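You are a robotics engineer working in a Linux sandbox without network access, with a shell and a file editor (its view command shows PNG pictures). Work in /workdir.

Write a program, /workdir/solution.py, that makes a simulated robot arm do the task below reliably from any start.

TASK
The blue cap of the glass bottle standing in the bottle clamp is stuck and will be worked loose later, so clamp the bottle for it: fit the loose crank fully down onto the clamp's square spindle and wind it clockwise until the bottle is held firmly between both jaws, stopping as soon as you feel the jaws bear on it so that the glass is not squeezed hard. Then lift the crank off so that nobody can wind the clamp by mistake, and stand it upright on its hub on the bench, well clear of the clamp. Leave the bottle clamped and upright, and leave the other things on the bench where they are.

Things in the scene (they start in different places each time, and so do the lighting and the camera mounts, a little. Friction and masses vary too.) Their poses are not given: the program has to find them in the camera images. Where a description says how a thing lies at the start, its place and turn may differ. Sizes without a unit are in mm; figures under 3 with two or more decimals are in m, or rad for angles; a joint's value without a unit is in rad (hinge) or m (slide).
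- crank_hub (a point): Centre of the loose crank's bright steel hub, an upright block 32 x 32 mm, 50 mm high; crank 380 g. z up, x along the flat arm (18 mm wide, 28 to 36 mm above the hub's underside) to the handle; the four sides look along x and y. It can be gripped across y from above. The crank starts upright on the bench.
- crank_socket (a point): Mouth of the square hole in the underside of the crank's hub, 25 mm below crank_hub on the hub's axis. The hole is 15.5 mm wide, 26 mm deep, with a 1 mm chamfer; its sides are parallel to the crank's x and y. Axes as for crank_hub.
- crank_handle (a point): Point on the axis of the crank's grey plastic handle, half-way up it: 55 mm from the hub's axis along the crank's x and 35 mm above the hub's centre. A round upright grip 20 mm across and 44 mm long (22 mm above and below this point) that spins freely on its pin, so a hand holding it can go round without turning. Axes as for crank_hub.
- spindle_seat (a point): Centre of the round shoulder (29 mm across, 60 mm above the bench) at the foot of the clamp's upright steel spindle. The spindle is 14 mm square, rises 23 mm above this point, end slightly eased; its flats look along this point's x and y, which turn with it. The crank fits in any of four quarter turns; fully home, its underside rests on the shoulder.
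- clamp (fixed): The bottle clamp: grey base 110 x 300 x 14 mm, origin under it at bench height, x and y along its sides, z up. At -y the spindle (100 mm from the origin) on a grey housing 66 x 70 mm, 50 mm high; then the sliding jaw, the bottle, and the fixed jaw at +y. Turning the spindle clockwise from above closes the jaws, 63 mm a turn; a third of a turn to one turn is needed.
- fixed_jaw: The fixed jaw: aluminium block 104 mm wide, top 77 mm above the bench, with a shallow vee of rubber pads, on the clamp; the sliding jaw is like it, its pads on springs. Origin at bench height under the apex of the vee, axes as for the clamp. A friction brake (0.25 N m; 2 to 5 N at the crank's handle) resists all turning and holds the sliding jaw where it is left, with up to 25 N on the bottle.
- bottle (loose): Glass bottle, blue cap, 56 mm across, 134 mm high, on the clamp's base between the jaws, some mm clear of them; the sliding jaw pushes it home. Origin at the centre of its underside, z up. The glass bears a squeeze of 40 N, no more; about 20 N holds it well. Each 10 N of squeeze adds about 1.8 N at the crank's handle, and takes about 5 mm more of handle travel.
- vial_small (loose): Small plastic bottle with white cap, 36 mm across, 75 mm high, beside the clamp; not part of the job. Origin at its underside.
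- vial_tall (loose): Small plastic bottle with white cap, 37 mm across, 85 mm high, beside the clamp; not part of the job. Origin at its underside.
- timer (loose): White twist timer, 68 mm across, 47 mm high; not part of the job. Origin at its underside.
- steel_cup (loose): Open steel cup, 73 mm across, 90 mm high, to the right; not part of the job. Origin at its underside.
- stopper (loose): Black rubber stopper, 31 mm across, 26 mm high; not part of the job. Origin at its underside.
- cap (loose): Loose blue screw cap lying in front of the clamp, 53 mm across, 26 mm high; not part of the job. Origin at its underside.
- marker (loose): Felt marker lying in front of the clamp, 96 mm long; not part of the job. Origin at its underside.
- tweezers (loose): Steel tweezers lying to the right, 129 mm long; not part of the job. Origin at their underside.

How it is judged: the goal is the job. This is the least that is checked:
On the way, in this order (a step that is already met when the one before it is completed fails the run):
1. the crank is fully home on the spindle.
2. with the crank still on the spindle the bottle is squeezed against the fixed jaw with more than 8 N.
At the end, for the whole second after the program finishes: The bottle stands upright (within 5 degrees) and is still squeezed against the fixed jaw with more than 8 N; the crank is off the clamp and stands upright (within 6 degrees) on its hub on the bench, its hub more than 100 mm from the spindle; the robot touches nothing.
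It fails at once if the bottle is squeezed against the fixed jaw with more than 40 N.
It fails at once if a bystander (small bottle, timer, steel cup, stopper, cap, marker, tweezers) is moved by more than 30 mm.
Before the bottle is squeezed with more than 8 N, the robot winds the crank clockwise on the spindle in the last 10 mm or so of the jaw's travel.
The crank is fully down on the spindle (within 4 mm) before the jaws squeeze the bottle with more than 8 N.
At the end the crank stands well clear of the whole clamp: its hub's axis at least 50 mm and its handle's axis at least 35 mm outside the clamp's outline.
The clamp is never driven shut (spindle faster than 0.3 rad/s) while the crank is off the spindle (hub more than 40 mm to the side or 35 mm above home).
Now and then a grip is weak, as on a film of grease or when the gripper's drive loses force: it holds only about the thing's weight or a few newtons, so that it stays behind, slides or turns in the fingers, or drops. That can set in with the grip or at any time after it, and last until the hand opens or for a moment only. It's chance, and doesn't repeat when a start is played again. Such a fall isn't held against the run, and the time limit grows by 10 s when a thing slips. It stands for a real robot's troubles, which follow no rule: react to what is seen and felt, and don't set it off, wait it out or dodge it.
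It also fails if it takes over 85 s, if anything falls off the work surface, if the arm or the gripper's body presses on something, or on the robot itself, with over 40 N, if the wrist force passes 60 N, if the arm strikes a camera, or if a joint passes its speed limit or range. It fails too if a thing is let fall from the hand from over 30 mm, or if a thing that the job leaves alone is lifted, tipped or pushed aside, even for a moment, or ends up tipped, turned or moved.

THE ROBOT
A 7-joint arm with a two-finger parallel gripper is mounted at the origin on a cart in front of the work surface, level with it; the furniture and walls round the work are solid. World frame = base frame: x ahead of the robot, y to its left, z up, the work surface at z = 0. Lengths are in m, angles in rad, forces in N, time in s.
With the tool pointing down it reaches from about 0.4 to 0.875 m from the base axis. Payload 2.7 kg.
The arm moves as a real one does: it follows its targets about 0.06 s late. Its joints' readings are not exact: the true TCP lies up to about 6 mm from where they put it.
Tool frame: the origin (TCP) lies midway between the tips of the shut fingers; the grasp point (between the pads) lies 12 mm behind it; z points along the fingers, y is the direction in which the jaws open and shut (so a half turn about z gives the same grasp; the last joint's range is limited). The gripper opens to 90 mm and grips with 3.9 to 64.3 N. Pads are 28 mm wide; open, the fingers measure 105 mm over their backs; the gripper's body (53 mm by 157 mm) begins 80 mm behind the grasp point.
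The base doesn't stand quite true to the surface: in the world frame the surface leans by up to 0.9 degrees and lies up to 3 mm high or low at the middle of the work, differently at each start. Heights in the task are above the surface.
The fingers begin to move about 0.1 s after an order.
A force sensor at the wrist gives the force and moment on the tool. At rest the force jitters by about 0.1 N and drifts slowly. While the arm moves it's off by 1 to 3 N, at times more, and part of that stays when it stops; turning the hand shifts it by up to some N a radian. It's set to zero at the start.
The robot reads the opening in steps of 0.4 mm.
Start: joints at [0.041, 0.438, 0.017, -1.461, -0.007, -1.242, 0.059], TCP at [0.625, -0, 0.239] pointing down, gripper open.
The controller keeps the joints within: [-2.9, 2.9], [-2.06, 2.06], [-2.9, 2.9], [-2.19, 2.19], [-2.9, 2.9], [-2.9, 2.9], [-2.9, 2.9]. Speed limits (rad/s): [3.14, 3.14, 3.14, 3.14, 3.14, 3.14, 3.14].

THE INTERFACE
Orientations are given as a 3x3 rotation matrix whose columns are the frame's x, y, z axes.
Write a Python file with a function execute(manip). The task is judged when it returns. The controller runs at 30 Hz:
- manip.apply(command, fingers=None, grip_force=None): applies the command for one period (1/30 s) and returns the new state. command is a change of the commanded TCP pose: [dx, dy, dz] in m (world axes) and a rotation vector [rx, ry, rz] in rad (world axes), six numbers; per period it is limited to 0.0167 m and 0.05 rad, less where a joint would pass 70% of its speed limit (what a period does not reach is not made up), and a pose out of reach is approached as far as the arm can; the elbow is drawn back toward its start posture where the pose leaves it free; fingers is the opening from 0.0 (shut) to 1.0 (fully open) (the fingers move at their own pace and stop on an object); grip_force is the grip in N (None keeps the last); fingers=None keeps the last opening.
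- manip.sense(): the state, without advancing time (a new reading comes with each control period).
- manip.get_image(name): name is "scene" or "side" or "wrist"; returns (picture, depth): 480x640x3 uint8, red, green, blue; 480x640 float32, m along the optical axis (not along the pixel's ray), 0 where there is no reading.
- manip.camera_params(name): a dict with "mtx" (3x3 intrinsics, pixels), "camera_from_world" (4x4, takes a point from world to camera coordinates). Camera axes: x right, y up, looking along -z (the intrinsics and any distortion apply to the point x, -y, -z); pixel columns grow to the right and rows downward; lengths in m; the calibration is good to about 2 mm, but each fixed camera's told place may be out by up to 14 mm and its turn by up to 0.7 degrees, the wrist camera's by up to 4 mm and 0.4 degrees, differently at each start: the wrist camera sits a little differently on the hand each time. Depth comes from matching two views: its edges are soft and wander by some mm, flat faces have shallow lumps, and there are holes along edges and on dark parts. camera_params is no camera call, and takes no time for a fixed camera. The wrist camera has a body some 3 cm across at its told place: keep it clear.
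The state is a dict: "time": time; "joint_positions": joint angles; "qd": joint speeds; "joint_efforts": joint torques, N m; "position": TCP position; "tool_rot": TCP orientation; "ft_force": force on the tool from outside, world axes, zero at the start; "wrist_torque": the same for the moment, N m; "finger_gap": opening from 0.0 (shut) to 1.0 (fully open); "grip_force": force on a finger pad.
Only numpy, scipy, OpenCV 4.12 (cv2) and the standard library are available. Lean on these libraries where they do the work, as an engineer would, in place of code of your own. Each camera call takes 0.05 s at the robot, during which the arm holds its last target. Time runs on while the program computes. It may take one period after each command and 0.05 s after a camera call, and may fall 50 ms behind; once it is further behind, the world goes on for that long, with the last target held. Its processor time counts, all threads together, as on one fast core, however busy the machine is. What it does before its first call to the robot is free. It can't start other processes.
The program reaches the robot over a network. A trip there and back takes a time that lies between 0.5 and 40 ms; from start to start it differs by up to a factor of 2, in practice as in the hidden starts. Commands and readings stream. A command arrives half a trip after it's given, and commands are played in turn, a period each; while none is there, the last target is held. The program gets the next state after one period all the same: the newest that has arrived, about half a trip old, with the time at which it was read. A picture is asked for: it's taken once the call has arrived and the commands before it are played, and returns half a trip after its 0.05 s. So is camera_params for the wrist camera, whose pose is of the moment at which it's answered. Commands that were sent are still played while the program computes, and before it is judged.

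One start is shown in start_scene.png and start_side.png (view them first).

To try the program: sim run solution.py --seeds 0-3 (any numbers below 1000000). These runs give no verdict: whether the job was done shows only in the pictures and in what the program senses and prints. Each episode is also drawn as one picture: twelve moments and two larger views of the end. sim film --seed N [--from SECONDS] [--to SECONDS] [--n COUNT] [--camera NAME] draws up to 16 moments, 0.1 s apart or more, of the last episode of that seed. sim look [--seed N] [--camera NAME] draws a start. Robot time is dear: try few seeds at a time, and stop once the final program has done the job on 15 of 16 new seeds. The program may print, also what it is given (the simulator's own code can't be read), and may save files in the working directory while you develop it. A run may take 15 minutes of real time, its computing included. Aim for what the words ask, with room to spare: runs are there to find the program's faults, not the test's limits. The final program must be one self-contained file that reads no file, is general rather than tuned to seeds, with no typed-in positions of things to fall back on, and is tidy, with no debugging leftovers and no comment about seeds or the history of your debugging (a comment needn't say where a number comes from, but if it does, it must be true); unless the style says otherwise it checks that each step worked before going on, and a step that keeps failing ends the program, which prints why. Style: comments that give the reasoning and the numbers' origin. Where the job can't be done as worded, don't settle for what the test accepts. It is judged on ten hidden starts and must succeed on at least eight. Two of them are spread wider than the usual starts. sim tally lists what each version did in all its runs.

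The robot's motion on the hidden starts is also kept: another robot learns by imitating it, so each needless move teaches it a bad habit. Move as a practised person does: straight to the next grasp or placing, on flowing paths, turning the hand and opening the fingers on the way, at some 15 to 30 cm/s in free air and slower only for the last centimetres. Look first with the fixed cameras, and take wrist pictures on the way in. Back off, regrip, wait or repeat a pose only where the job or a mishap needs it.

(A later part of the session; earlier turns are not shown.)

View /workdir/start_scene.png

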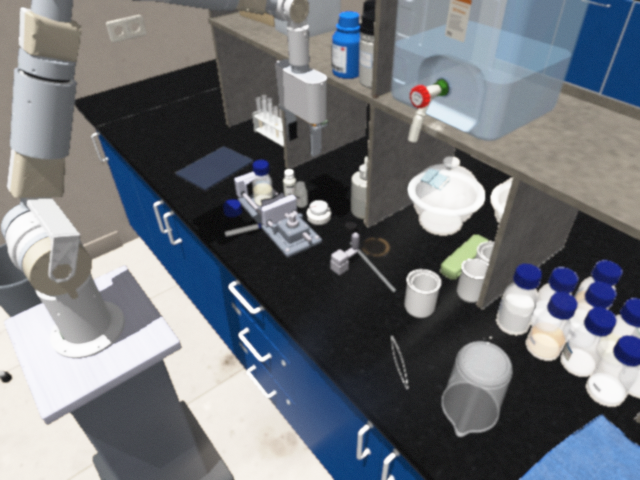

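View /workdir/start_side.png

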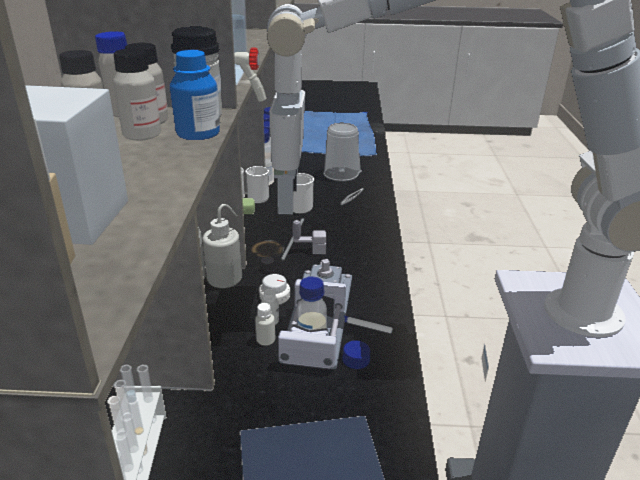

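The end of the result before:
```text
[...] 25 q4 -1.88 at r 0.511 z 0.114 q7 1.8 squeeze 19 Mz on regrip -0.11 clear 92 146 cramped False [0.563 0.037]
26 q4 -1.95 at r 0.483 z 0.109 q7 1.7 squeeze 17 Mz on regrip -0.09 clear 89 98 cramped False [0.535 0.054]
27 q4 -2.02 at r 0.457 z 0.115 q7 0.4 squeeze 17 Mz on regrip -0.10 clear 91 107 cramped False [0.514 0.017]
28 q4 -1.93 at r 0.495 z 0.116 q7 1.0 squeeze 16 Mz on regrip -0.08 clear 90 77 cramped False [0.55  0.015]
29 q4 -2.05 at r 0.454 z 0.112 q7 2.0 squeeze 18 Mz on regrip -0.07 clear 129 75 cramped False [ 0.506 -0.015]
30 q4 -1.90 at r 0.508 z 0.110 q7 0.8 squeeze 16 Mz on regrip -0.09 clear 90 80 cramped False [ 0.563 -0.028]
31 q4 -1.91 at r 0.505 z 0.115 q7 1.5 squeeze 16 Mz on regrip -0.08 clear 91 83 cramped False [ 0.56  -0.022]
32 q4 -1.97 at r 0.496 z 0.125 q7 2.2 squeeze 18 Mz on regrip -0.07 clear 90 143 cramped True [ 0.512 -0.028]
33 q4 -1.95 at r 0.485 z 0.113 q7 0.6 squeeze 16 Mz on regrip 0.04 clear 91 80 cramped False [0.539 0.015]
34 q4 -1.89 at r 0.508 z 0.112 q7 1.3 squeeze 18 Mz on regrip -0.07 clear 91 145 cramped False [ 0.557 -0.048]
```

```bash
cd /workdir; cp solution.py dbg.py; python3 - <<'E'
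import re
s=open('solution.py').read()
def rep(a,b):
    global s
    assert s.count(a)==1,(s.count(a),a)
    s=s.replace(a,b)
s=re.sub(r'(?m)^ *print\("(crank|spindle|jaw|handle|in hand|placed|home|wound|jaw sum)".*\n','',s)
rep('''has risen by 3 N.

        At 1.8 N per 10 N that is 17 N of squeeze; the arm's lag adds about 1.5 mm, or 3 N more.''','''has risen by 3.4 N.

        At 1.8 N per 10 N that is 19 N of squeeze; the arm's lag adds about 1 N more.''')
rep("while rise < 3.0:","while rise < 3.4:")
rep("0.015 if rise > 1.5 else","0.015 if rise > 1.7 else")
rep('''        if self.jaw is None:
            expected, limit''','''        if self.jaw is None or self.jaw > JAW_SHUT + 3 * MM:
            expected, limit''')
rep('''            raise Mishap("the crank went stiff''','''            self.jaw = None     # if it is stiff again at the next try, the feel is believed
            raise Mishap("the crank went stiff''')
rep('''                rock *= 0.85
''','')
rep('''self.crank = axis @ shift(z=SEAT_HEIGHT)''','''self.crank = axis @ shift(z=SEAT_HEIGHT) @ turn("z", rock)''')
rep("(0.55, -0.27), (0.19, 0.30)","(0.55, -0.24), (0.19, 0.34)")
rep('''1.5 * norm(rotation) / 1.35 / (end - begin), 0.2)''','''1.5 * norm(rotation / TURN_RATES) / (end - begin), 0.2)''')
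rep('''        # 1.2 m/s^2); the hand turns at most 1.35 rad/s, within the controller's 1.5.
''','''        # 1.2 m/s^2).
''')
rep('''TRIES = 7''','''# rad/s about x, y, z. The controller allows 1.5; leaning the hand takes faster joints than yawing.
TURN_RATES = np.array([0.8, 0.8, 1.35])
TRIES = 7''')
rep('''        self.wrist_matrix = None
''','''        self.adrift = False         # the controller has cut a command short
        self.wrist_matrix = None
''')
rep('''        if self.held_width and abs(''','''        # The elbow stops at 2.19 rad, and the joints are held to 70% of 3.14 rad/s.
        self.adrift |= bool(abs(self.state["joint_positions"][3]) > 2.18
                            or abs(self.state["qd"]).max() > 2.15)
        if self.held_width and abs(''')
rep('''        before = self.state
        picture''','''        if self.adrift:
            # Commands are steps from the controller's target, which is then no longer ours.
            self.settle()
            self.target, self.adrift = self.tool, False
        before = self.state
        picture''')
rep('''                self.put_away()
                return
            except''','''                self.put_away()
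                print("The bottle is clamped and the crank stands clear of the clamp.")
                return
            except''')
open('solution.py','w').write(s)
E
awk 'length>100{print FILENAME":"NR": "length}' solution.py; cat solution.py | sed -n 1,520p
```

```bash
cd /workdir; sed -n '520,$p' solution.py
```

```text
solution.py:374: 103
solution.py:488: 101
solution.py:493: 102
solution.py:604: 105
solution.py:1037: 104
solution.py:1063: 101
"""Clamp the bottle: fit the crank on the spindle, wind by feel, stand the crank aside.

Poses are 4x4 matrices. The crank's origin is the mouth of its socket; the clamp's and the
spindle's is on the spindle's axis at bench height. Lengths are in m unless marked MM.
"""
from collections import deque, namedtuple

import cv2
import numpy as np
from numpy.linalg import inv, norm
from scipy import fft
from scipy.interpolate import BPoly
from scipy.optimize import least_squares
from scipy.spatial.transform import Rotation

cv2.setNumThreads(1)

MM = 1e-3
DEG = np.pi / 180
DT = 1 / 30
Z = np.array([0.0, 0.0, 1.0])

# Sizes from the task description.
FULL_OPENING = 90 * MM
HUB_WIDTH = 32 * MM
HANDLE_WIDTH = 20 * MM
CRANK_RADIUS = 55 * MM
HANDLE_TOP = 83 * MM
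SEAT_HEIGHT = 60 * MM
SPINDLE_TOP = 83 * MM
JAW_PER_RAD = 63 * MM / (2 * np.pi)
BRAKE = 0.25 / CRANK_RADIUS     # N at the handle

SENSOR_TO_TIPS = 0.225          # lever that best explained moment from force with the hub pressed
HUB_GRIP_HEIGHT = 15 * MM       # fingertips above the hub's underside: 35 mm of pad on the hub
HANDLE_GRIP_HEIGHT = 54 * MM    # fingertips pass 4 mm above the hub's top while winding
CARRY_HEIGHT = 105 * MM         # crank's underside: above the spindle (83) and the cup (90)
HOVER_HEIGHT = 125 * MM         # from here the wrist camera sees the whole crank on the bench
# The sliding jaw's back is seen 115.5 mm from the spindle's axis when the bottle is held. Reckoned
# from the crank's turn, the socket's play adds 1.5 mm. This only tells when to slow down and
# whether a stop is plausible; the stop itself is felt.
JAW_SHUT = 117 * MM
# rad/s about x, y, z. The controller allows 1.5; leaning the hand takes faster joints than yawing.
TURN_RATES = np.array([0.8, 0.8, 1.35])
TRIES = 7


class Failure(Exception):
    """The job cannot go on."""


class Mishap(Exception):
    """A step did not work; the job goes on from wherever the crank now is."""


class WeakGrip(Mishap):
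    """The pads lost their force, and the crank was let go where it had been gripped."""


# ---------------------------------------------------------------- geometry

def wrap(angle, period=2 * np.pi):
    return (angle + period / 2) % period - period / 2


def pose(position=(0, 0, 0), rotation=None):
    T = np.eye(4)
    T[:3, 3] = position
    if rotation is not None:
        T[:3, :3] = rotation
    return T


def shift(x=0.0, y=0.0, z=0.0):
    return pose((x, y, z))


def turn(axis, angle):
    return pose(rotation=Rotation.from_euler(axis, angle).as_matrix())


def transform(T, points):
    return np.asarray(points) @ T[:3, :3].T + T[:3, 3]


def yaw_of(T):
    return np.arctan2(T[1, 0], T[0, 0])


POINT_DOWN = turn("x", np.pi)


def box(x, y, size_x, size_y, bottom, top, is_round=False):
    """An upright solid of a model, given in mm."""
    low = np.array([x - size_x / 2, y - size_y / 2, bottom], np.float32) * MM
    high = np.array([x + size_x / 2, y + size_y / 2, top], np.float32) * MM
    return is_round, low, high


def cylinder(x, y, diameter, bottom, top):
    return box(x, y, diameter, diameter, bottom, top, True)


CRANK = [box(0, 0, 32, 32, 0, 50), box(36, 0, 56, 18, 28, 36), cylinder(55, 0, 20, 38, 82)]
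SPINDLE = [box(0, 0, 14, 14, 60, 83), cylinder(0, 0, 29, 0, 60), cylinder(0, 0, 64, 0, 50)]
# Base, housing, spindle, sliding jaw, fixed jaw, bottle and its cap. The places of the last
# four are read off wrist pictures and need only be rough.
CLAMP = [box(0, 100, 110, 300, 0, 14), box(0, 0, 66, 70, 0, 50), cylinder(0, 0, 20, 0, 83),
         box(0, 80, 104, 18, 0, 77), box(0, 238, 104, 22, 0, 77),
         cylinder(0, 172, 56, 0, 105), cylinder(0, 172, 48, 0, 148)]


Grip = namedtuple("Grip", "tool width")
Rest = namedtuple("Rest", "pose grips righting")


def grip_at(point, back, across, width):
    """A grip in the crank's frame (mm): pad centre, direction to the wrist, closing direction."""
    z = -np.array(back) / norm(back)
    axes = np.c_[np.cross(across, z), across, z]
    return Grip(pose((np.array(point) + 12 * z) * MM, axes), width * MM)


def on_its_side(up):
    """From the hub's back to the arm's end the crank is 80 mm long, within the hand's 90.

    The pads keep off the handle, which would roll out of them.
    """
    return Rest(shift(z=16 * MM) @ turn("x", up * 90 * DEG),
                [grip_at((0, 4 * up, 25), (0, up, 0), (0, 0, 1), 50),
                 grip_at((24, 3 * up, 23), (0, up, 0), (1, 0, 0), 80)],
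                grip_at((24, 4 * up, 23), (0, up, 1), (1, 0, 0), 80))


# The ways the crank can lie on the bench after a fall: its pose there, the grips from straight
# above, and the slanting grip with which it can be turned upright (None if the first will do).
UPRIGHT = Rest(np.eye(4), [], None)
TOPPLED = [on_its_side(1), on_its_side(-1),
           Rest(shift(z=16 * MM) @ turn("y", -90 * DEG),                      # on its back
                [grip_at((4, 0, 25), (1, 0, 0), (0, 1, 0), 32)],
                grip_at((8, 0, 33), (1, 0, 1), (0, 1, 0), 32)),
           Rest(shift(z=8 * MM) @ turn("y", 30 * DEG),                        # on the arm's end
                [grip_at((0, 0, 32), (-1, 0, np.sqrt(3)), (0, 1, 0), 32)], None)]


def outside_clamp(clamp, points):
    """Distance of points from the outline of the clamp's base, 0 within it."""
    _, low, high = CLAMP[0]
    local = transform(inv(clamp), points)[..., :2]
    return norm(local - np.clip(local, low[:2], high[:2]), axis=-1)


def cast(model, T, origin, rays):
    """For each ray, the multiple of it at which it meets the model placed at T (inf: never)."""
    o = ((origin - T[:3, 3]) @ T[:3, :3]).astype(np.float32)
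    d = np.moveaxis(rays @ T[:3, :3], -1, 0).astype(np.float32, order="C")
    d[np.abs(d) < 1e-7] = 1e-7
    first = np.full(d.shape[1:], np.inf, np.float32)
    for is_round, low, high in model:
        enter, leave = -np.inf, np.inf
        for k in (2,) if is_round else (0, 1, 2):
            a, b = (low[k] - o[k]) / d[k], (high[k] - o[k]) / d[k]
            enter, leave = np.maximum(enter, np.minimum(a, b)), np.minimum(leave, np.maximum(a, b))
        if is_round:
            c = o[:2] - (low[:2] + high[:2]) / 2
            a, b = d[0] ** 2 + d[1] ** 2, c[0] * d[0] + c[1] * d[1]
            root = np.sqrt(np.maximum(b * b - a * (c @ c - (high[0] - low[0]) ** 2 / 4), 0))
            enter, leave = np.maximum(enter, (-b - root) / a), np.minimum(leave, (root - b) / a)
        first = np.where((enter < leave) & (enter < first), enter, first)
    return first


# ---------------------------------------------------------------- vision

class View:
    """A colour and depth picture with the camera's pose (x right, y down, z ahead).

    Heights are taken above the bench as this picture shows it, which cancels most of the
    bench's lean and of the errors in the camera's and the arm's calibration.
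    """

    def __init__(self, picture, matrix, camera, tool=None):
        self.tool = tool
        colour, self.depth = picture
        self.grey = cv2.cvtColor(colour, cv2.COLOR_RGB2GRAY)
        self.focal, self.centre = matrix[0, 0], matrix[:2, 2]
        self.camera, self.origin = camera, camera[:3, 3]
        points, valid = self.cloud(np.s_[::6, ::6])
        x, y, z = np.moveaxis(points, -1, 0)
        # The bench is the dark, nearly level surface within the arm's reach.
        points = points[valid & (self.grey[::6, ::6] < 80) & (abs(z) < 0.04)
                        & (x > 0.38) & (x < 0.75) & (abs(y) < 0.5)]
        if len(points) < 50:
            raise Failure("the bench is not in the picture")
        design = np.c_[points[:, :2], np.ones(len(points))]
        self.plane = np.array([0, 0, np.median(points[:, 2])])
        for tolerance in (15 * MM, 8 * MM, 5 * MM):
            near = abs(points[:, 2] - design @ self.plane) < tolerance
            self.plane = np.linalg.lstsq(design[near], points[near, 2], rcond=None)[0]

    def rays(self, window):
        u = (np.arange(640)[window[1]] - self.centre[0]) / self.focal
        v = (np.arange(480)[window[0]] - self.centre[1]) / self.focal
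        x, y, z = self.camera[:3, :3].T
        return u[None, :, None] * x + v[:, None, None] * y + z

    def cloud(self, window):
        depth = self.depth[window]
        return self.origin + self.rays(window) * depth[..., None], depth > 0

    def points(self, frame, window=np.s_[::2, ::2]):
        """The valid points of a window, in the given frame."""
        points, valid = self.cloud(window)
        return transform(inv(frame), points[valid])

    def project(self, points):
        local = transform(inv(self.camera), points)
        pixels = local[..., :2] / local[..., 2:] * self.focal + self.centre
        return pixels.astype(np.float32), local[..., 2]

    def bench(self, x, y):
        return self.plane[0] * x + self.plane[1] * y + self.plane[2]

    def on_bench(self, xy, yaw):
        """The pose of a thing that stands upright on the bench."""
        lean = Rotation.from_rotvec([self.plane[1], -self.plane[0], 0]).as_matrix()
        return pose((*xy, self.bench(*xy)), lean) @ turn("z", yaw)

    def grid(self, xy, cells, step, level):
        x, y = np.meshgrid(*(c + step * np.arange(-n, n + 1) for c, n in zip(xy, cells)),
                           indexing="ij")
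        return np.stack([x, y, self.bench(x, y) + level], -1)

    def sample(self, grid):
        """What is seen along the ray through each grid point: point, height, validity, grey."""
        pixels, distance = self.project(grid)
        depth = cv2.remap(self.depth, pixels, None, cv2.INTER_NEAREST)
        points = self.origin + (grid - self.origin) * (depth / distance)[..., None]
        height = points[..., 2] - self.bench(points[..., 0], points[..., 1])
        return points, height, depth > 0, cv2.remap(self.grey, pixels, None, cv2.INTER_LINEAR)


def search(view, model, xy, span, yaws, size, step, level, rim, ceiling,
           silhouette=0.0, allowed=None, rest=UPRIGHT):
    """Find a model on the bench within span of xy. Returns its place and the misfit.

    The picture is resampled on a level grid, so that moving the model only shifts its image,
    and the squared height difference over the model and a rim round it is found for all shifts
    at once by FFT. The misfit is 0 for a perfect match and 1 for bare bench. What is above
    the ceiling (the hand) counts as unseen. size is the model's radius.
    """
    n = round(size / step)
    reach = np.round(np.broadcast_to(span, 2) / step).astype(int)
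    grid = view.grid(xy, n + reach, step, level)
    points, height, valid, grey = view.sample(grid)
    relevant = True if allowed is None else allowed(points)
    seen = valid & (height < ceiling) & relevant
    height = np.maximum(height, 0) * seen
    bright = (grey > np.median(grey) + 25) & relevant
    shape = [fft.next_fast_len(k, True) for k in height.shape]

    def spectra(*images):
        return fft.rfft2(np.array(images, np.float32), shape)

    observed = spectra(height ** 2, height, seen, bright)
    rays = view.grid(xy, (n, n), step, level) - view.origin
    camera_height = view.origin[2] - view.bench(*view.origin[:2])
    disc = cv2.getStructuringElement(cv2.MORPH_ELLIPSE, (2 * round(rim / step) + 1,) * 2)
    misfits = []
    for yaw in yaws:
        along = cast(model, view.on_bench(xy, yaw) @ rest.pose, view.origin, rays)
        hit = np.isfinite(along)
        mask = cv2.dilate(hit.astype(np.float32), disc)
        ideal = np.where(hit, camera_height + (level - camera_height) * along, 0)
        ideal = cv2.GaussianBlur(ideal, (0, 0), 1.0) * mask
        energy = (ideal ** 2).sum()
        # An unseen part of the model costs 0.3 of a missing one.
        kernels = spectra(mask / energy, -2 * ideal / energy, 0.7 * ideal ** 2 / energy,
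                          silhouette * (mask - 2 * hit) / hit.sum())
        misfit = fft.irfft2((observed * kernels.conj()).sum(0), shape) + 0.3 + silhouette
        misfits.append(misfit[:2 * reach[0] + 1, :2 * reach[1] + 1])
    misfits, places = np.array(misfits), grid[n:-n, n:-n]
    if allowed is not None:
        misfits[:, ~allowed(places)] = np.inf
    k, i, j = np.unravel_index(misfits.argmin(), misfits.shape)
    return view.on_bench(places[i, j, :2], yaws[k]), misfits[k, i, j]


def refine(view, model, T, centre, radius, floor, ceiling, stride=1, rest=UPRIGHT, allowed=None):
    """Gauss-Newton fit of the model's place and yaw to the depth round its point `centre`.

    Heights are clipped at the floor so that the background does not matter, and residuals are
    blurred as the depth's edges are. A toppled crank may lean on something, so its tilt is
    fitted too. Returns the place and the mean residual.
    """
    (u, v), distance = view.project(transform(T @ rest.pose, centre))
    r = radius * view.focal / distance
    if not (0 < u < 640 and 0 < v < 480):
        return T, np.inf
    window = np.s_[max(int(v - r), 0):int(v + r):stride, max(int(u - r), 0):int(u + r):stride]
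    rays, depth = view.rays(window), view.depth[window]
    camera_height, slope = (view.origin - T[:3, 3]) @ T[:3, 2], rays @ T[:3, 2]
    height = np.maximum(camera_height + slope * depth, floor)
    hidden = cv2.dilate(((depth > 0) & (height > ceiling)).astype(np.uint8), np.ones((3, 3)))
    use = (depth > 0) & (hidden == 0)
    if allowed is not None:
        use &= allowed(view.origin + rays * depth[..., None])
    if use.mean() < 0.3:
        return T, np.inf
    pixel = stride * distance / view.focal

    def moved(q):
        rotation = np.pad(q[3:], (6 - len(q), 0)) * 2 * pixel / radius
        return T @ pose(q[:3] * pixel, Rotation.from_rotvec(rotation).as_matrix())

    def residual(placed):
        along = cast(model, placed @ rest.pose, view.origin, rays)
        ideal = np.maximum(camera_height + slope * along, floor)
        return cv2.GaussianBlur(((ideal - height) * use).astype(np.float32), (0, 0), 1.5)[use]

    nudges = np.eye(4 if rest is UPRIGHT else 6)
    for _ in range(6 if rest is UPRIGHT else 15):
        error = residual(T)
        jacobian = np.array([residual(moved(q)) - residual(moved(-q)) for q in nudges]).T / 2
        weight = 1 / np.hypot(1, error / (4 * MM))
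        q = -np.linalg.lstsq(jacobian * weight[:, None], error * weight, rcond=None)[0]
        T = moved(np.clip(1.2 * q, -4, 4))
        if abs(q).max() < 0.15:
            break
    return T, np.abs(residual(T)).mean()


def find_clamp(scene):
    """The clamp anywhere in front of the robot, to about 2 cm."""
    clamp, misfit = search(scene, CLAMP, (0.56, 0.0), (0.17, 0.24), np.arange(-42, 43, 6) * DEG,
                           size=0.3, step=8 * MM, level=40 * MM, rim=16 * MM, ceiling=0.2)
    if misfit > 0.3:
        raise Failure("the clamp is not to be seen")
    return clamp


def crank_ground(clamp):
    """A test for the points that may belong to a crank on the bench.

    Left out are the clamp and the things of about the hub's size that stand along it: the timer
    and the vials on the far side, the loose cap on the near side.
    """

    def allowed(points):
        x, y, _ = np.moveaxis(transform(inv(clamp), points), -1, 0)
        return (outside_clamp(clamp, points) > 2 * MM) & (y < np.where(x < 0, 90 * MM, -20 * MM))

    return allowed


def find_crank(scene, clamp, rest=UPRIGHT):
    """The crank's place on the bench at the clamp's spindle end, to about 2 cm, and the misfit."""
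    return search(scene, CRANK, (0.55, -0.24), (0.19, 0.34), np.arange(0, 360, 15) * DEG,
                  size=0.12, step=5 * MM, level=35 * MM, rim=15 * MM, ceiling=0.2,
                  silhouette=0.3, allowed=crank_ground(clamp), rest=rest)


def locate_crank(wrist, xy, span, clamp, rests=(UPRIGHT,)):
    """The crank near xy in a wrist picture: its place, to about 1 mm, and how it rests, or None."""
    allowed = crank_ground(clamp)

    def find(rest, near, within, step):
        return *search(wrist, CRANK, near, within, np.arange(0, 360, 12) * DEG, size=0.12,
                       step=step, level=40 * MM, rim=8 * MM, ceiling=0.1, rest=rest,
                       allowed=allowed), rest

    if span > 50 * MM:
        # Far from xy the crank is seen from another side, so each find is searched again.
        finds = [find(rest, find(rest, xy, span, 5 * MM)[0][:2, 3], 25 * MM, 3 * MM) for rest in rests]
    else:
        finds = [find(rest, xy, span, 3 * MM) for rest in rests]
    for rough, misfit, rest in sorted(finds, key=lambda found: found[1]):
        if misfit > 0.25:
            break
        place, error = refine(wrist, CRANK, rough, (25 * MM, 0, 40 * MM), radius=55 * MM,
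                              floor=18 * MM, ceiling=92 * MM, stride=2, rest=rest, allowed=allowed)
        # True fits leave 0.3 to 0.7 mm.
        if error < 1.2 * MM and place[2, 2] > np.cos(25 * DEG):
            return (wrist.on_bench(place[:2, 3], yaw_of(place)) if rest is UPRIGHT else place), rest
    return None


def locate_spindle(wrist, xy):
    """The spindle near xy in a wrist picture, to about 0.5 mm and 2 degrees, or None."""
    spindle, misfit = search(wrist, SPINDLE, xy, 30 * MM, np.arange(0, 90, 15) * DEG, size=36 * MM,
                             step=1.2 * MM, level=70 * MM, rim=0, ceiling=92 * MM)
    spindle, error = refine(wrist, SPINDLE, spindle, (0, 0, 70 * MM), radius=22 * MM,
                            floor=48 * MM, ceiling=95 * MM)
    if misfit > 0.06 or error > 1.6 * MM:
        return None
    # The depth's edges wander, so the yaw is finished on the grey picture: averaged along a
    # flat, the profile across its edges is sharpest at the true yaw.
    log_grey = np.log(wrist.grey + np.float32(10))
    along, across = np.meshgrid(np.arange(-6, 6.1, 0.5) * MM, np.arange(4.5, 10.6, 0.25) * MM)
    strip = np.stack([along, across, np.full_like(along, SPINDLE_TOP)], -1)
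    strips = np.vstack([transform(turn("z", k * np.pi / 2), strip) for k in range(4)])
    offsets = np.arange(-9, 9.1, 0.5) * DEG
    sharpness = []
    for offset in offsets:
        pixels, _ = wrist.project(transform(spindle @ turn("z", offset), strips))
        profiles = cv2.remap(log_grey, pixels, None, cv2.INTER_CUBIC).mean(1).reshape(4, -1)
        sharpness.append((np.diff(profiles) ** 2).sum())
    # In deep shadow the peak is flat, and a weak prior leaves the decision to the depth.
    score = np.log(sharpness) - 0.15 * (offsets / (6 * DEG)) ** 2
    return spindle @ turn("z", offsets[score.argmax()])


def locate_jaw(wrist, clamp):
    """Distance from the spindle's axis to the sliding jaw's back, or None if it is hidden."""
    x, y, z = wrist.points(clamp, np.s_[:370, :]).T
    # Between the rack and the jaw's top, its back is the first thing beyond the housing.
    band = (z > 52 * MM) & (z < 70 * MM) & (abs(x) < 46 * MM) & (y > 42 * MM) & (y < 135 * MM)
    if band.sum() < 60:
        return None
    x, y = x[band], y[band]
    line = np.array([0, np.percentile(y, 15)])
    for tolerance in (6 * MM, 3 * MM, 1.5 * MM):
        near = abs(y - np.polyval(line, x)) < tolerance
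        if near.sum() < 40 or np.ptp(x[near]) < 30 * MM:
            return None
        line = np.polyfit(x[near], y[near], 1)
    return line[1] / np.hypot(1, line[0])


def locate_handle(wrist, crank):
    """The crank on the spindle, turned and raised to where its handle's top is seen, or None."""
    points = wrist.points(crank, np.s_[:375:2, ::2])
    radius = norm(points[:, :2], axis=1)
    _, across, ahead = transform(inv(wrist.tool) @ crank, points).T
    not_finger = (abs(across) < 10 * MM) | (ahead > 5 * MM)
    points = points[not_finger & (abs(radius - CRANK_RADIUS) < 15 * MM)
                    & (points[:, 2] > HANDLE_TOP - 10 * MM) & (points[:, 2] < HANDLE_TOP + 25 * MM)]
    if len(points) < 30:
        return None
    top = np.percentile(points[:, 2], 80)
    x, y, _ = points[abs(points[:, 2] - top) < 5 * MM].mean(0)
    if abs(np.hypot(x, y) - CRANK_RADIUS) > 8 * MM:
        return None
    return crank @ turn("z", np.arctan2(y, x)) @ shift(z=top - HANDLE_TOP)


def mount_error(wrist):
    """How far the wrist camera is from its told place, in the tool frame, from the open fingers."""
    x, y, z = wrist.points(wrist.tool, np.s_[240:380, 100:560]).T / MM
    pads = (z > -42) & (z < -20) & (x > -5) & (x < 6) & (abs(y) < 55)
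    middle = (np.median(y[pads & (y > 35)]) + np.median(y[pads & (y < -35)])) / 2
    side = abs(y - middle)
    front = np.median(x[(z > -65) & (z < -35) & (side > 51) & (side < 54) & (x > 4) & (x < 22)])
    pad_top = np.median(z[(z > -60) & (z < -42) & (side > 46) & (side < 47.5)
                          & (x > -8) & (x < front - 5)])
    # The fingers' front faces and the pads' upper ends: means of 30 pictures with varied mounts.
    return np.nan_to_num(np.array([13.2 - front, -middle, -51.7 - pad_top])) * MM


def crank_in_hand(wrist, grip):
    """The crank's pose in the tool frame, given the pose it was gripped at, or None.

    The pads fix all but a slide and a turn in their plane; those are fitted to the section
    of the depth picture midway between the fingers.
    """
    x, y, z = wrist.points(wrist.tool @ grip, np.s_[60:375, 290:400:2]).T / MM
    section = (abs(y) < 6) & (z > -8) & (z < 62) & (x > -35) & (x < 42)
    if section.sum() < 200:
        return None
    x, z = x[section][::3], z[section][::3]
    pivot = 32.0    # middle of the pads

    def distance(q):
        c, s = np.cos(q[2] * DEG), np.sin(q[2] * DEG)
        dx, dz = x - q[0], z - q[1] - pivot
        local = np.stack([c * dx - s * dz, s * dx + c * dz + pivot], -1)
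        gaps = []
        for _, low, high in CRANK:
            out = np.maximum(low[::2] / MM - local, local - high[::2] / MM)
            gaps.append(norm(np.maximum(out, 0), axis=1) + np.minimum(out.max(1), 0))
        return np.min(gaps, 0)

    def fit(start):
        return least_squares(distance, start, loss="cauchy", f_scale=0.7, xtol=1e-3, ftol=1e-3)

    best = fit([0.1, 0.1, 0.1])
    if np.mean(abs(best.fun) < 1.2) < 0.7:
        starts = [(0.1, down, pitch) for down in (0.1, -10, -20) for pitch in (-15, 0.1, 15, 30, 45)]
        best = min(map(fit, starts), key=lambda result: result.cost)
    if np.mean(abs(best.fun) < 1.2) < 0.6:
        return None
    dx, dz, pitch = best.x
    return grip @ shift(dx * MM, 0, (dz + pivot) * MM) @ turn("y", pitch * DEG) @ shift(z=-pivot * MM)


def free_spot(scene, offset, clamp, yaw, room=35 * MM, ignore=None):
    """The nearest place at the clamp's spindle end where the crank can stand at this yaw.

    offset takes the scene camera's positions to the arm's; room is what the hand needs round
    the hub; ignore is a point round which the crank itself lies.
    """
    step = 4 * MM
    grid = scene.grid(clamp[:2, 3] - offset + (0, -0.25), (70, 70), step, 0.0)
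    points, height, valid, grey = scene.sample(grid)
    # Thin steel things show only by their brightness, the black stopper only by its height.
    taken = (grey > np.median(grey) + 30) | (valid & (abs(height) > 12 * MM))
    if ignore is not None:
        points[~valid] = grid[~valid]
        taken &= norm(points[..., :2] + offset - ignore[:2], axis=-1) > 75 * MM
    taken = cv2.morphologyEx(taken.astype(np.uint8), cv2.MORPH_OPEN, np.ones((1, 2)))
    free = cv2.distanceTransform(np.pad(1 - taken, 1), cv2.DIST_L2, 5)[1:-1, 1:-1] * step
    arm = CRANK_RADIUS * np.array([np.cos(yaw), np.sin(yaw), 0])
    free_at_handle = np.roll(free, -np.round(arm[:2] / step).astype(int), (0, 1))
    margin = np.minimum(free - room, free_at_handle - room + 25 * MM)
    hubs = grid + (*offset, 0)
    # "Well clear" is taken as 40 mm more than the 50 and 35 mm that are asked for. Beyond
    # 0.62 m the wrist camera would come near the shelving.
    usable = ((outside_clamp(clamp, hubs) > 55 * MM + room) & (margin > 5 * MM)
              & (outside_clamp(clamp, hubs + arm) > 40 * MM + room)
              & (transform(inv(clamp), hubs)[..., 1] < -60 * MM)
```

```text
              & (transform(inv(clamp), hubs)[..., 1] < -60 * MM)
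              & (norm(hubs[..., :2], axis=-1) > 0.45) & (hubs[..., 0] < 0.62))
    if not usable.any():
        raise Failure("there is no free place for the crank on the bench")
    cost = norm(hubs - clamp[:3, 3], axis=-1) - 8 * np.minimum(margin, 25 * MM)
    return hubs[usable][cost[usable].argmin(), :2]


# ---------------------------------------------------------------- the robot

class Robot:
    """Streams tool poses, keeps the latest readings and takes pictures."""

    def __init__(self, manip):
        self.manip = manip
        self.state = manip.sense()
        self.target = self.tool
        self.wrenches = deque([np.zeros(6)], maxlen=3)
        self.fingers = {}
        self.held_width = None
        self.gripped_at = None      # set for as long as a weak grip could simply be renewed
        self.adrift = False         # the controller has cut a command short
        self.wrist_matrix = None
        self.mount = None

    @property
    def tool(self):
        return pose(self.state["position"], self.state["tool_rot"])

    @property
    def gap(self):
        return self.state["finger_gap"] * FULL_OPENING

    @property
    def wrench(self):
        """Force and moment at the wrist, averaged over 0.1 s."""
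        return np.mean(self.wrenches, 0)

    @property
    def force(self):
        return self.wrench[:3]

    def step(self, target):
        """One control period. Raises Mishap if the fingers have lost what they held."""
        rotation = Rotation.from_matrix(target[:3, :3] @ self.target[:3, :3].T).as_rotvec()
        command = np.r_[target[:3, 3] - self.target[:3, 3], rotation]
        # Kept within the controller's limits, so that its target and ours stay the same.
        command /= max(1, norm(command[:3]) / 0.016, norm(rotation) / 0.049)
        self.state = self.manip.apply(command, **self.fingers)
        self.target = pose(self.target[:3, 3] + command[:3],
                           Rotation.from_rotvec(command[3:]).as_matrix() @ self.target[:3, :3])
        self.wrenches.append(np.r_[self.state["ft_force"], self.state["wrist_torque"]])
        # The elbow stops at 2.19 rad, and the joints are held to 70% of 3.14 rad/s.
        self.adrift |= bool(abs(self.state["joint_positions"][3]) > 2.18
                            or abs(self.state["qd"]).max() > 2.15)
        if self.held_width and abs(self.gap - self.held_width) > 4 * MM:
            self.held_width = None
            raise Mishap("the crank slid out of the fingers")
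        if self.gripped_at is not None and self.held_width:
            if self.state["position"][2] > self.gripped_at[2, 3] + 20 * MM:
                self.gripped_at = None
            elif self.state["grip_force"] < 0.3 * self.fingers["grip_force"]:
                self.put_back()

    def put_back(self):
        """The grip has gone weak before the crank was properly lifted: put it back and let go."""
        place, self.gripped_at = self.gripped_at, None
        if self.held_width > HANDLE_WIDTH + 5 * MM:
            self.move(place, speed=0.06)
        self.release(min(self.gap + 12 * MM, FULL_OPENING))
        raise WeakGrip("the grip went weak")

    def move(self, goal, via=(), speed=0.3, start_speed=0.0, end_speed=0.0, turn_during=(0, 1)):
        """One flowing move: a Bezier curve pulled towards the via points, eased at both ends."""
        start = self.target
        controls = np.array([start[:3, 3], *via, goal[:3, 3]])
        curve = BPoly(controls[:, None], [0, 1])(np.linspace(0, 1, 80))
        arc = np.r_[0, np.cumsum(norm(np.diff(curve, axis=0), axis=1) + 1e-9)]
        length = arc[-1]
        rotation = Rotation.from_matrix(goal[:3, :3] @ start[:3, :3].T).as_rotvec()
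        begin, end = turn_during
        # A cubic peaks at 1.5 times its mean speed and at 6 L / T^2 in acceleration (kept to
        # 1.2 m/s^2).
        duration = max(1.5 * length / (speed + (start_speed + end_speed) / 4),
                       np.sqrt(6 * length / 1.2), 1.5 * norm(rotation / TURN_RATES) / (end - begin), 0.2)
        count = int(np.ceil(duration / DT))
        lead, tail = np.minimum(np.array([start_speed, end_speed]) * duration, 2 * length)
        for t in np.arange(1, count + 1) / count:
            s = length * t * t * (3 - 2 * t) + t * (1 - t) * (lead * (1 - t) - tail * t)
            u = np.clip((t - begin) / (end - begin), 0, 1)
            turned = Rotation.from_rotvec(rotation * u * u * (3 - 2 * u)).as_matrix()
            self.step(pose([np.interp(s, arc, c) for c in curve.T], turned @ start[:3, :3]))
            if norm(self.state["ft_force"]) > 30 and t > 0.2:
                self.move(self.tool)
                raise Mishap("the hand ran into something")

    def touch_down(self, goal):
        """Lower what is held until it is felt to land, which should be at the goal.

        It may have slid down in the fingers, so even the first part is slow enough (6 cm/s) for
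        an early landing to stay within the wrist's limit.
        """
        start, free = self.target, self.force
        drop = max(start[2, 3] - goal[2, 3], 10 * MM)
        rotation = Rotation.from_matrix(goal[:3, :3] @ start[:3, :3].T).as_rotvec()
        done, speed = 0.0, 0.0
        while done < drop + 8 * MM and self.state["ft_force"][2] - free[2] < 4:
            # A crank that has turned in the fingers is levelled on the way, at up to 0.8 rad/s.
            top_speed = min(0.06, 0.8 * 0.8 * drop / (norm(rotation) + 1e-6))
            speed = min(speed + 0.5 * DT, top_speed if done < drop - 7 * MM else 0.025)
            done += speed * DT
            u = min(done / (0.8 * drop), 1)
            self.step(pose((*(start[:2, 3] + u * (goal[:2, 3] - start[:2, 3])), start[2, 3] - done),
                           Rotation.from_rotvec(u * rotation).as_matrix() @ start[:3, :3]))
        # The target has run ahead of the arm; taking that back stops it pressing.
        self.step(shift(z=self.state["position"][2] - self.target[2, 3]) @ self.target)

    def settle(self):
        """Wait, at most 0.3 s, until the tool moves less than 6 mm/s."""
        for _ in range(9):
            before = self.state
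            self.step(self.target)
            elapsed = self.state["time"] - before["time"]
            if norm(self.state["position"] - before["position"]) < 6 * MM * elapsed:
                return

    def open(self, width):
        self.held_width = None
        self.fingers = {"fingers": width / FULL_OPENING}

    def release(self, width):
        """Open to a width, and wait until the pads are 2 mm clear on each side."""
        clear = min(self.gap + 4 * MM, width - 1 * MM)
        self.open(width)
        for _ in range(45):
            self.step(self.target)
            if self.gap > clear:
                return
        raise Failure("the fingers do not open")

    def grip(self, width, force):
        """Shut the fingers on a thing of this width. Raises Mishap if they do not find it."""
        self.fingers = {"fingers": 0.0, "grip_force": force}
        gaps = []
        for _ in range(36):
            self.step(self.target)
            gaps.append(self.gap)
            if len(gaps) > 5 and gaps[-3] - gaps[-1] < 0.5 * MM and self.state["grip_force"] > 1:
                break
        if abs(self.gap - width) > 3.5 * MM:
            raise Mishap(f"the fingers shut to {self.gap / MM:.0f} mm, not {width / MM:.0f} mm")
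        self.held_width, self.gripped_at = self.gap, self.target

    def look(self, name):
        if self.adrift:
            # Commands are steps from the controller's target, which is then no longer ours.
            self.settle()
            self.target, self.adrift = self.tool, False
        before = self.state
        picture = self.manip.get_image(name)
        self.state = self.manip.sense()
        if name != "wrist":
            params = self.manip.camera_params(name)
            return View(picture, params["mtx"], inv(params["camera_from_world"]) @ POINT_DOWN)
        if self.mount is None:
            # The first picture is taken at rest with the hand wide open.
            params = self.manip.camera_params(name)
            self.wrist_matrix = params["mtx"]
            told = inv(params["camera_from_world"]) @ POINT_DOWN
            error = mount_error(View(picture, self.wrist_matrix, told, self.tool))
            self.mount = pose(error) @ inv(self.tool) @ told
        # The picture was taken about 35 ms before the newest reading, and the arm still creeps.
        share = 0.035 / max(self.state["time"] - before["time"], 0.035)
        tool = pose(share * (before["position"] - self.state["position"])) @ self.tool
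        return View(picture, self.wrist_matrix, tool @ self.mount, tool)


# ---------------------------------------------------------------- the job

def hand_on(crank, flipped, x=0.0, z=HUB_GRIP_HEIGHT):
    """The tool pose that grips the crank across its y; flipped turns the camera from the handle."""
    return crank @ shift(x, 0, z) @ turn("z", np.pi * flipped) @ POINT_DOWN


def should_flip(crank_yaw, hand_yaw):
    """Which of the two grips needs less turning, the hand staying within 125 degrees of ahead."""
    wanted = np.clip(wrap(hand_yaw), -35 * DEG, 35 * DEG)
    return bool(abs(wrap(crank_yaw - wanted)) > np.pi / 2)


def brake_force(travel, pushes):
    """The brake's share of the force at the handle, from the winding so far.

    The reading drifts by 1 N round the circle, so it is what was felt 10 to 35 mm back; the
    first 12 mm, the socket's play, do not count. A reading far below the rest is the handle
    sliding in the pads, and is not believed.
    """
    earlier = (travel > 12 * MM) & (travel < travel[-1] - 10 * MM)
    recent = earlier & (travel > travel[-1] - 35 * MM)
    if recent.sum() < 3:
        return BRAKE
    level = max(np.median(pushes[recent]), np.median(pushes[earlier]) - 0.8)
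    return np.clip(level, BRAKE - 1.6, BRAKE + 1.6)


class Job:
    """What is known of the scene, and the steps of the job."""

    def __init__(self, manip):
        self.robot = Robot(manip)
        self.clamp = None           # its y runs from the spindle to the bottle
        self.spindle = None         # its x and y look along the flats
        self.crank = None           # where it stands when it is not carried
        self.held = None            # the crank in the tool frame while its hub is gripped
        self.flipped = False
        self.jaw = None             # spindle's axis to the sliding jaw's back
        self.scene_offset = None    # from the scene camera's positions to the arm's
        self.cramped = False
        self.seen_close = False     # the crank has just been located from above
        self.on_spindle = False
        self.clamped = False

    def run(self):
        self.survey()
        trouble = None
        for _ in range(TRIES):
            try:
                if trouble:
                    self.recover(trouble)
                if not self.clamped:
                    if not self.on_spindle:
                        self.pick_from_bench()
                        self.fit()
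                    self.wind()
                self.put_away()
                print("The bottle is clamped and the crank stands clear of the clamp.")
                return
            except Mishap as mishap:
                print(f"{self.robot.state['time']:.1f} s: {mishap}")
                trouble = mishap
        raise Failure(f"{TRIES} tries have failed")

    def survey(self):
        """Find the clamp and the crank before moving."""
        scene, wrist = self.robot.look("scene"), self.robot.look("wrist")
        rough = find_clamp(scene)
        crank, misfit = find_crank(scene, rough)
        if misfit > 0.5:
            raise Failure("the crank is not to be seen")
        yaws = yaw_of(rough) + np.arange(-8, 9, 2) * DEG
        self.clamp, _ = search(wrist, CLAMP, rough[:2, 3], 35 * MM, yaws, size=0.28, step=5 * MM,
                               level=40 * MM, rim=10 * MM, ceiling=0.16)
        self.spindle = locate_spindle(wrist, self.clamp[:2, 3])
        if self.spindle is not None:
            self.clamp = wrist.on_bench(self.spindle[:2, 3], yaw_of(self.clamp))
        self.scene_offset = self.clamp[:2, 3] - rough[:2, 3]
        self.crank = wrist.on_bench(crank[:2, 3] + self.scene_offset / 2, yaw_of(crank))
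        # While winding, the wrist camera's body sweeps out to 55 + 70 + 15 mm from the spindle.
        # Where the shelving stands nearly that close, the camera is kept turned to the side.
        x, y, z = wrist.points(pose(self.clamp[:3, 3]), np.s_[:200:4, ::4]).T
        self.cramped = ((z > 0.17) & (np.hypot(x, y) < 0.155)).sum() > 10

    # ---- fitting the crank

    def pick_from_bench(self):
        """Grip the hub of the crank on the bench, looking at it on the way down."""
        robot = self.robot
        if not self.seen_close:
            robot.open(FULL_OPENING)
            hover = hand_on(self.crank, should_flip(yaw_of(self.crank), 0), z=HOVER_HEIGHT)
            robot.move(hover, via=[(*hover[:2, 3], max(hover[2, 3], robot.target[2, 3] - 50 * MM))])
            self.see_crank_standing()
        self.seen_close = False
        self.flipped = should_flip(yaw_of(self.crank), yaw_of(robot.target))
        grasp = hand_on(self.crank, self.flipped)
        if norm((grasp - robot.target)[:3, 3]) > 2 * MM:
            robot.open(54 * MM)
            self.come_down(grasp)
        self.grip_hub()

    def see_crank_standing(self):
        found = locate_crank(self.robot.look("wrist"), self.crank[:2, 3], 45 * MM, self.clamp)
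        if found is None:
            raise Mishap("the crank does not stand where it should")
        self.crank, self.seen_close = found[0], True

    def come_down(self, goal):
        """Move the open hand onto a grip along its own axis, in line before the last 6 cm."""
        start, entry = self.robot.target, goal @ shift(z=-0.095)
        near = (norm((start - goal)[:2, 3]) < 30 * MM
                and Rotation.from_matrix(start[:3, :3].T @ goal[:3, :3]).magnitude() < 25 * DEG)
        if near:
            self.robot.move(goal, via=[entry[:3, 3]] * 2, speed=0.25, turn_during=(0, 0.6))
        else:
            self.robot.move(entry, via=[entry[:3, 3] + 40 * MM * Z], end_speed=0.05)
            self.robot.move(goal, speed=0.2, start_speed=0.05)

    def grip_hub(self):
        self.robot.grip(HUB_WIDTH, 60)
        self.held = inv(self.robot.target) @ self.crank

    def look_at_held(self):
        """Take a wrist picture and update where the crank is in the hand, if that can be seen."""
        wrist = self.robot.look("wrist")
        held = crank_in_hand(wrist, self.held)
        if held is not None:
            self.held = held
        return wrist, held is not None

    def fit(self):
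        """Carry the crank to the spindle and lower it home."""
        for _ in range(3):
            self.aim()
< truncated lines 314-391 >
...             trim = 0.6 * trim - 0.35 * np.clip(error, -2 * MM, 2 * MM)
                off_axis = clearance < 7 * MM and norm(error) > 0.7 * MM
                speed = 8 * MM if off_axis else 18 * MM if clearance < 3 * MM else 28 * MM
                if clearance > 8 * MM:
                    free = 0.7 * free + 0.3 * robot.wrench
            # It presses with about 8 N.
            height -= DT * (speed * min(1 - push / 8, 1) if push < 8 else (8 - push) * MM)
            robot.step(axis @ shift(*(trim + give), height) @ turn("z", rock) @ inv(self.held))
        if not firm:
            # The crank may have slid in the fingers, so that the hand's height says nothing.
            if not self.look_at_held()[1]:
                return False
            socket = transform(inv(axis), (robot.tool @ self.held)[:3, 3])
        self.crank = axis @ shift(z=SEAT_HEIGHT) @ turn("z", rock)
        return socket[2] < SEAT_HEIGHT + 2.5 * MM and norm(socket[:2]) < 6 * MM

    # ---- winding

    def reach(self, x, z, width):
        """Bring the open fingers to the hub or the handle of the crank on the spindle."""
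        robot = self.robot
        self.flipped = should_flip(yaw_of(self.crank), yaw_of(robot.target))
        goal = hand_on(self.crank, self.flipped, x, z)
        _, across, height = transform(inv(self.crank), robot.target[:3, 3])
        robot.open(width)
        if norm((goal - robot.target)[:3, 3]) < 20 * MM:
            # Only the grip is to be renewed. Round the handle the hand may keep any yaw.
            robot.move(pose(goal[:3, 3], (robot.target if x else goal)[:3, :3]))
            return
        if abs(across) < 10 * MM and abs(wrap(yaw_of(goal) - yaw_of(robot.target))) < 20 * DEG:
            # The fingers straddle hub, arm and handle alike, and can slide from one to the other.
            via = transform(self.crank, (10 * MM, 0, max(height, HANDLE_GRIP_HEIGHT)))
            robot.move(goal, via=[via], speed=0.2, turn_during=(0, 0.6))
            return
        over = HANDLE_TOP + 15 * MM
        if height < HANDLE_TOP:
            robot.move(shift(z=over - height) @ robot.target)
        robot.move(hand_on(self.crank, self.flipped, x, over), end_speed=0.03)
        robot.move(goal, speed=0.2, start_speed=0.03)

    def wind(self):
        """Wind by the handle until the jaws are felt to bear on the bottle."""
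        robot = self.robot
        self.reach(CRANK_RADIUS, HANDLE_GRIP_HEIGHT, 44 * MM)
        seen = locate_handle(robot.look("wrist"), self.crank)
        if seen is None or abs(seen[2, 3] - self.crank[2, 3]) > 3.5 * MM:
            raise Mishap("the crank is not seen fully home")
        free = robot.force
        robot.grip(HANDLE_WIDTH, 35)
        self.turn_handle(free)
        if not self.see_handle():
            raise Mishap("the handle is no longer between the fingers")
        if self.jaw is not None and self.jaw < JAW_SHUT - 3 * MM:
            self.jaw = None     # if it is stiff again at the next try, the feel is believed
            raise Mishap("the crank went stiff before the jaws had shut")
        # Winding leaves the crank at the clockwise end of the socket's 13 degrees of play;
        # gripping the hub near the middle of that neither tightens nor loosens the clamp.
        self.crank = self.crank @ turn("z", 5 * DEG)
        self.clamped = True

    def see_handle(self):
        """Let go of the handle and take the crank's turn from a picture, as it may have slid."""
        self.robot.release(46 * MM)
        seen = locate_handle(self.robot.look("wrist"), self.crank)
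        if seen is None or abs(seen[2, 3] - self.crank[2, 3]) > 3.5 * MM:
            return False
        self.note_turn(self.crank @ turn("z", yaw_of(seen) - yaw_of(self.crank)))
        return True

    def turn_handle(self, free):
        """Take the handle round clockwise until the force along its way has risen by 3.4 N.

        At 1.8 N per 10 N that is 19 N of squeeze; the arm's lag adds about 1 N more.
        """
        robot = self.robot
        start, hand = self.crank, robot.target
        # While it winds fast, the hand turns to be in line with the crank at the expected end,
        # where a pad then pushes the handle squarely. Speed and turning disturb the force
        # reading, so both are over 35 mm before that end.
        if self.jaw is None or self.jaw > JAW_SHUT + 3 * MM:
            expected, limit = 0.0, 450 * DEG
        else:
            expected = max(JAW_SHUT - self.jaw, 0) / JAW_PER_RAD
            limit = expected + 20 * DEG
        fast = max(expected - 35 * MM / CRANK_RADIUS, 1e-3)
        end_yaw = yaw_of(start) - expected
        end_yaw = wrap(end_yaw + np.pi * should_flip(end_yaw, yaw_of(hand)))
        swing = 0.0 if self.cramped else np.clip(end_yaw - yaw_of(hand), -0.6 * fast, 0.6 * fast)
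        angle, speed, outward, upward, rise = 0.0, 0.0, 0.0, 0.0, 0.0
        travel, pushes = [], []
        while rise < 3.4:
            if angle > limit:
                raise Mishap("the jaws were not felt to bear on the bottle")
            ahead = max(fast - angle, 0) * CRANK_RADIUS
            wanted = min(np.sqrt(0.022 ** 2 + 2 * 0.15 * ahead), 0.1)
            speed = np.clip(0.015 if rise > 1.7 else wanted, speed - 1.0 * DT, speed + 0.25 * DT)
            angle += speed * DT / CRANK_RADIUS
            u = min(angle / fast, 1)
            turned = start @ turn("z", swing * u * u * (3 - 2 * u)) @ inv(start) @ hand
            handle = (CRANK_RADIUS + outward, 0, HANDLE_GRIP_HEIGHT + upward)
            robot.step(pose(transform(start @ turn("z", -angle), handle), turned[:3, :3]))
            x, y, _ = transform(inv(start), robot.state["position"])
            actual = angle + wrap(-np.arctan2(y, x) - angle)
            self.note_turn(start @ turn("z", -actual))
            radial, push, vertical = (robot.force - free) @ self.crank[:3, :3]
            # Yield across the way, keeping 1.5 N downwards to hold the crank on its seat.
            outward = np.clip(outward + 0.9 * MM * DT * radial, -15 * MM, 15 * MM)
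            upward = np.clip(upward + 0.6 * MM * DT * (vertical - 1.5), -3 * MM, 3 * MM)
            travel.append(actual * CRANK_RADIUS)
            pushes.append(push)
            rise = push - brake_force(np.array(travel), np.array(pushes))

    def note_turn(self, crank):
        """Move the crank on the spindle to a new pose, and the jaw with it."""
        if self.jaw is not None:
            self.jaw += wrap(yaw_of(self.crank) - yaw_of(crank)) * JAW_PER_RAD
        self.crank = crank

    # ---- standing the crank aside

    def put_away(self):
        """Leave the crank standing well clear of the clamp."""
        robot = self.robot
        if self.on_spindle:
            self.reach(0, HUB_GRIP_HEIGHT, 52 * MM)
            spot = self.choose_spot(yaw_of(self.crank))
            self.grip_hub()
            robot.move(hand_on(self.crank @ shift(z=27 * MM), self.flipped), speed=0.08, end_speed=0.08)
            self.on_spindle = False
            self.stand(spot, start_speed=0.08)
        elif not self.is_well_clear():
            spot = self.choose_spot(yaw_of(self.crank), ignore=self.crank[:3, 3])
            self.pick_from_bench()
            self.stand(spot)
        if not self.is_well_clear():
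            raise Mishap("the crank stands too near the clamp")

    def choose_spot(self, yaw, **needs):
        return free_spot(self.robot.look("scene"), self.scene_offset, self.clamp, yaw, **needs)

    def is_well_clear(self):
        axes = transform(self.crank, [(0, 0, 0), (CRANK_RADIUS, 0, 0)])
        hub, handle = outside_clamp(self.clamp, axes)
        return hub > 70 * MM and handle > 55 * MM

    def on_bench(self, xy, yaw):
        """A place on the bench, whose plane is known from the clamp."""
        x, y, _ = transform(inv(self.clamp), (*xy, self.clamp[2, 3]))
        return self.clamp @ shift(x, y) @ turn("z", yaw - yaw_of(self.clamp))

    def carry(self, goal, start_speed=0.0):
        """Up, over and down, with the crank above everything that stands near."""
        top = self.clamp[2, 3] + CARRY_HEIGHT + 25 * MM
        self.robot.move(goal, via=[(*self.robot.target[:2, 3], top)] * 2 + [(*goal[:2, 3], top)] * 2,
                        start_speed=start_speed, turn_during=(0.15, 0.9))

    def stand(self, spot, start_speed=0.0):
        """Carry the crank by its hub to the spot, stand it there, and see that it stands."""
        robot = self.robot
        yaw = yaw_of(robot.target) + np.pi * self.flipped
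        self.carry(self.on_bench(spot, yaw) @ shift(z=32 * MM) @ inv(self.held), start_speed)
        self.crank = self.look_at_held()[0].on_bench(spot, yaw)
        robot.touch_down(self.crank @ inv(self.held))
        self.held = None
        robot.release(60 * MM)
        robot.move(hand_on(self.crank, self.flipped, z=HOVER_HEIGHT),
                   via=[robot.target[:3, 3] + 60 * MM * Z])
        self.see_crank_standing()

    # ---- after a mishap

    def recover(self, trouble):
        """Free the hand and get the crank either home on the spindle or upright on the bench."""
        robot = self.robot
        if robot.held_width and not self.on_spindle:
            if self.held is None:
                raise Failure("there is no room to turn the crank upright")
            self.stand(self.choose_spot(yaw_of(robot.target) + np.pi * self.flipped))
            return
        had_hub, self.held = self.held is not None, None
        self.seen_close = had_hub and isinstance(trouble, WeakGrip)
        if self.seen_close:
            return
        if self.on_spindle and not had_hub and self.see_handle():
            return
        robot.release(np.clip(robot.gap, 70 * MM, FULL_OPENING))
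        near_spindle = norm((robot.target - self.clamp)[:2, 3]) < 80 * MM
        wrist = self.look_down_on((self.clamp if near_spindle else robot.target)[:2, 3])
        seat = self.clamp @ shift(z=SEAT_HEIGHT)
        seen = locate_handle(wrist, seat) if near_spindle else None
        self.on_spindle = seen is not None
        if self.on_spindle:
            home = abs(seen[2, 3] - seat[2, 3]) < 3.5 * MM
            self.note_turn(seat @ turn("z", yaw_of(seen) - yaw_of(seat)) if home else seen)
            if not home:
                self.put_away()
            return
        rests = [UPRIGHT, *TOPPLED]
        found = locate_crank(wrist, wrist.tool[:2, 3], 0.2, self.clamp, rests)
        if found is None:
            scene = robot.look("scene")
            clamp = shift(*-self.scene_offset) @ self.clamp
            place, _ = min((find_crank(scene, clamp, rest) for rest in rests), key=lambda f: f[1])
            xy = place[:2, 3] + self.scene_offset
            wrist = self.look_down_on(xy)
            found = locate_crank(wrist, xy, 0.1, self.clamp, rests)
        if found is None:
            raise Failure("the crank has fallen where it cannot be found or gripped")
        if found[1] is UPRIGHT:
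            self.crank, self.seen_close = found[0], True
        else:
            self.turn_upright(wrist, *found)

    def look_down_on(self, xy):
        """A wrist picture from high enough to show some 15 cm round a point."""
        robot = self.robot
        hand = turn("z", np.clip(yaw_of(robot.target), -90 * DEG, 90 * DEG)) @ POINT_DOWN
        # At this height the camera is level with the shelf, and has to stay in front of it.
        lookout = shift(min(xy[0], 0.58), xy[1], 0.19) @ hand @ shift(x=-20 * MM)
        clear = transform(robot.target, (0, 0, -max(0.19 - robot.target[2, 3], 0)))
        robot.open(FULL_OPENING if robot.target[2, 3] > 0.1 else robot.gap)
        robot.move(lookout, via=[clear] * 2, turn_during=(0.4, 1))
        robot.settle()
        return robot.look("wrist")

    def turn_upright(self, wrist, place, rest):
        """Stand a toppled crank on its hub.

        The hand cannot lie flat on the bench, so it grips leaning 45 degrees one way and lets go
        leaning 45 degrees the other. For that the crank is first laid down in the open with the
        fingers closing along x, so that the hand leans along the bench and not into the shelving.
        """
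        robot = self.robot
        crank = place @ rest.pose
        points = wrist.points(np.eye(4))
        points = points[points[:, 2] - wrist.bench(points[:, 0], points[:, 1]) > 8 * MM]

        def in_the_way(grip):
            x, y, z = transform(inv(crank @ grip.tool), points).T
            gap = abs(y) - grip.width / 2
            return ((abs(x) < 17 * MM) & (gap > 5 * MM) & (gap < 20 * MM) & (z > -0.1)).sum()

        def either_way(grip, placed, yaw):
            """The grip or its half turn, whichever points the camera nearer to the yaw."""
            flip = abs(wrap(yaw_of(placed @ grip.tool) - yaw)) > np.pi / 2
            return grip.tool @ turn("z", np.pi * flip)

        def take(placed, tool, width):
            robot.open(min(width + 16 * MM, FULL_OPENING))
            self.come_down(placed @ tool)
            robot.settle()
            # Squeezed hard from end to end, the crank would tip out of the pads like a strut.
            robot.grip(width, 20)

        grip = min(rest.grips, key=in_the_way)
        last = rest.righting or grip
        tool = either_way(grip, crank, -20 * DEG)
        # The yaw at which the last grip has the camera towards -y, away from the clamp.
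        yaw = -90 * DEG - yaw_of(rest.pose @ last.tool)
        if abs(wrap(yaw_of(turn("z", yaw) @ rest.pose @ tool) + 45 * DEG)) > np.pi / 2:
            yaw += np.pi
        spot = self.choose_spot(yaw, room=60 * MM, ignore=transform(crank, (24 * MM, 0, 40 * MM)))
        place = self.on_bench(spot, yaw)
        take(crank, tool, grip.width)
        if rest.righting:
            self.carry(shift(z=20 * MM) @ place @ rest.pose @ tool)
            robot.touch_down(place @ rest.pose @ tool)
            robot.release(min(grip.width + 16 * MM, FULL_OPENING))
            robot.move(shift(z=HOVER_HEIGHT) @ robot.target)
            robot.settle()
            found = locate_crank(robot.look("wrist"), spot, 30 * MM, self.clamp, [rest])
            if found is None:
                raise Mishap("the crank does not lie where it was laid")
            place = self.on_bench(found[0][:2, 3], yaw_of(found[0]))
            place[2, 3] = found[0][2, 3]
            tool = either_way(last, place @ rest.pose, -90 * DEG)
            take(place @ rest.pose, tool, last.width)
        self.carry(shift(z=20 * MM) @ place @ tool)
        robot.touch_down(place @ tool)
        robot.release(min(last.width + 16 * MM, FULL_OPENING))
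        self.crank = place
        clear = transform(robot.target, (0, 0, -0.12))
        robot.move(hand_on(place, should_flip(yaw_of(place), 0), z=HOVER_HEIGHT + 10 * MM),
                   via=[clear] * 2, turn_during=(0.35, 1))
        self.see_crank_standing()


def execute(manip):
    try:
        Job(manip).run()
    except Failure as failure:
        print("Stopped:", failure)
```

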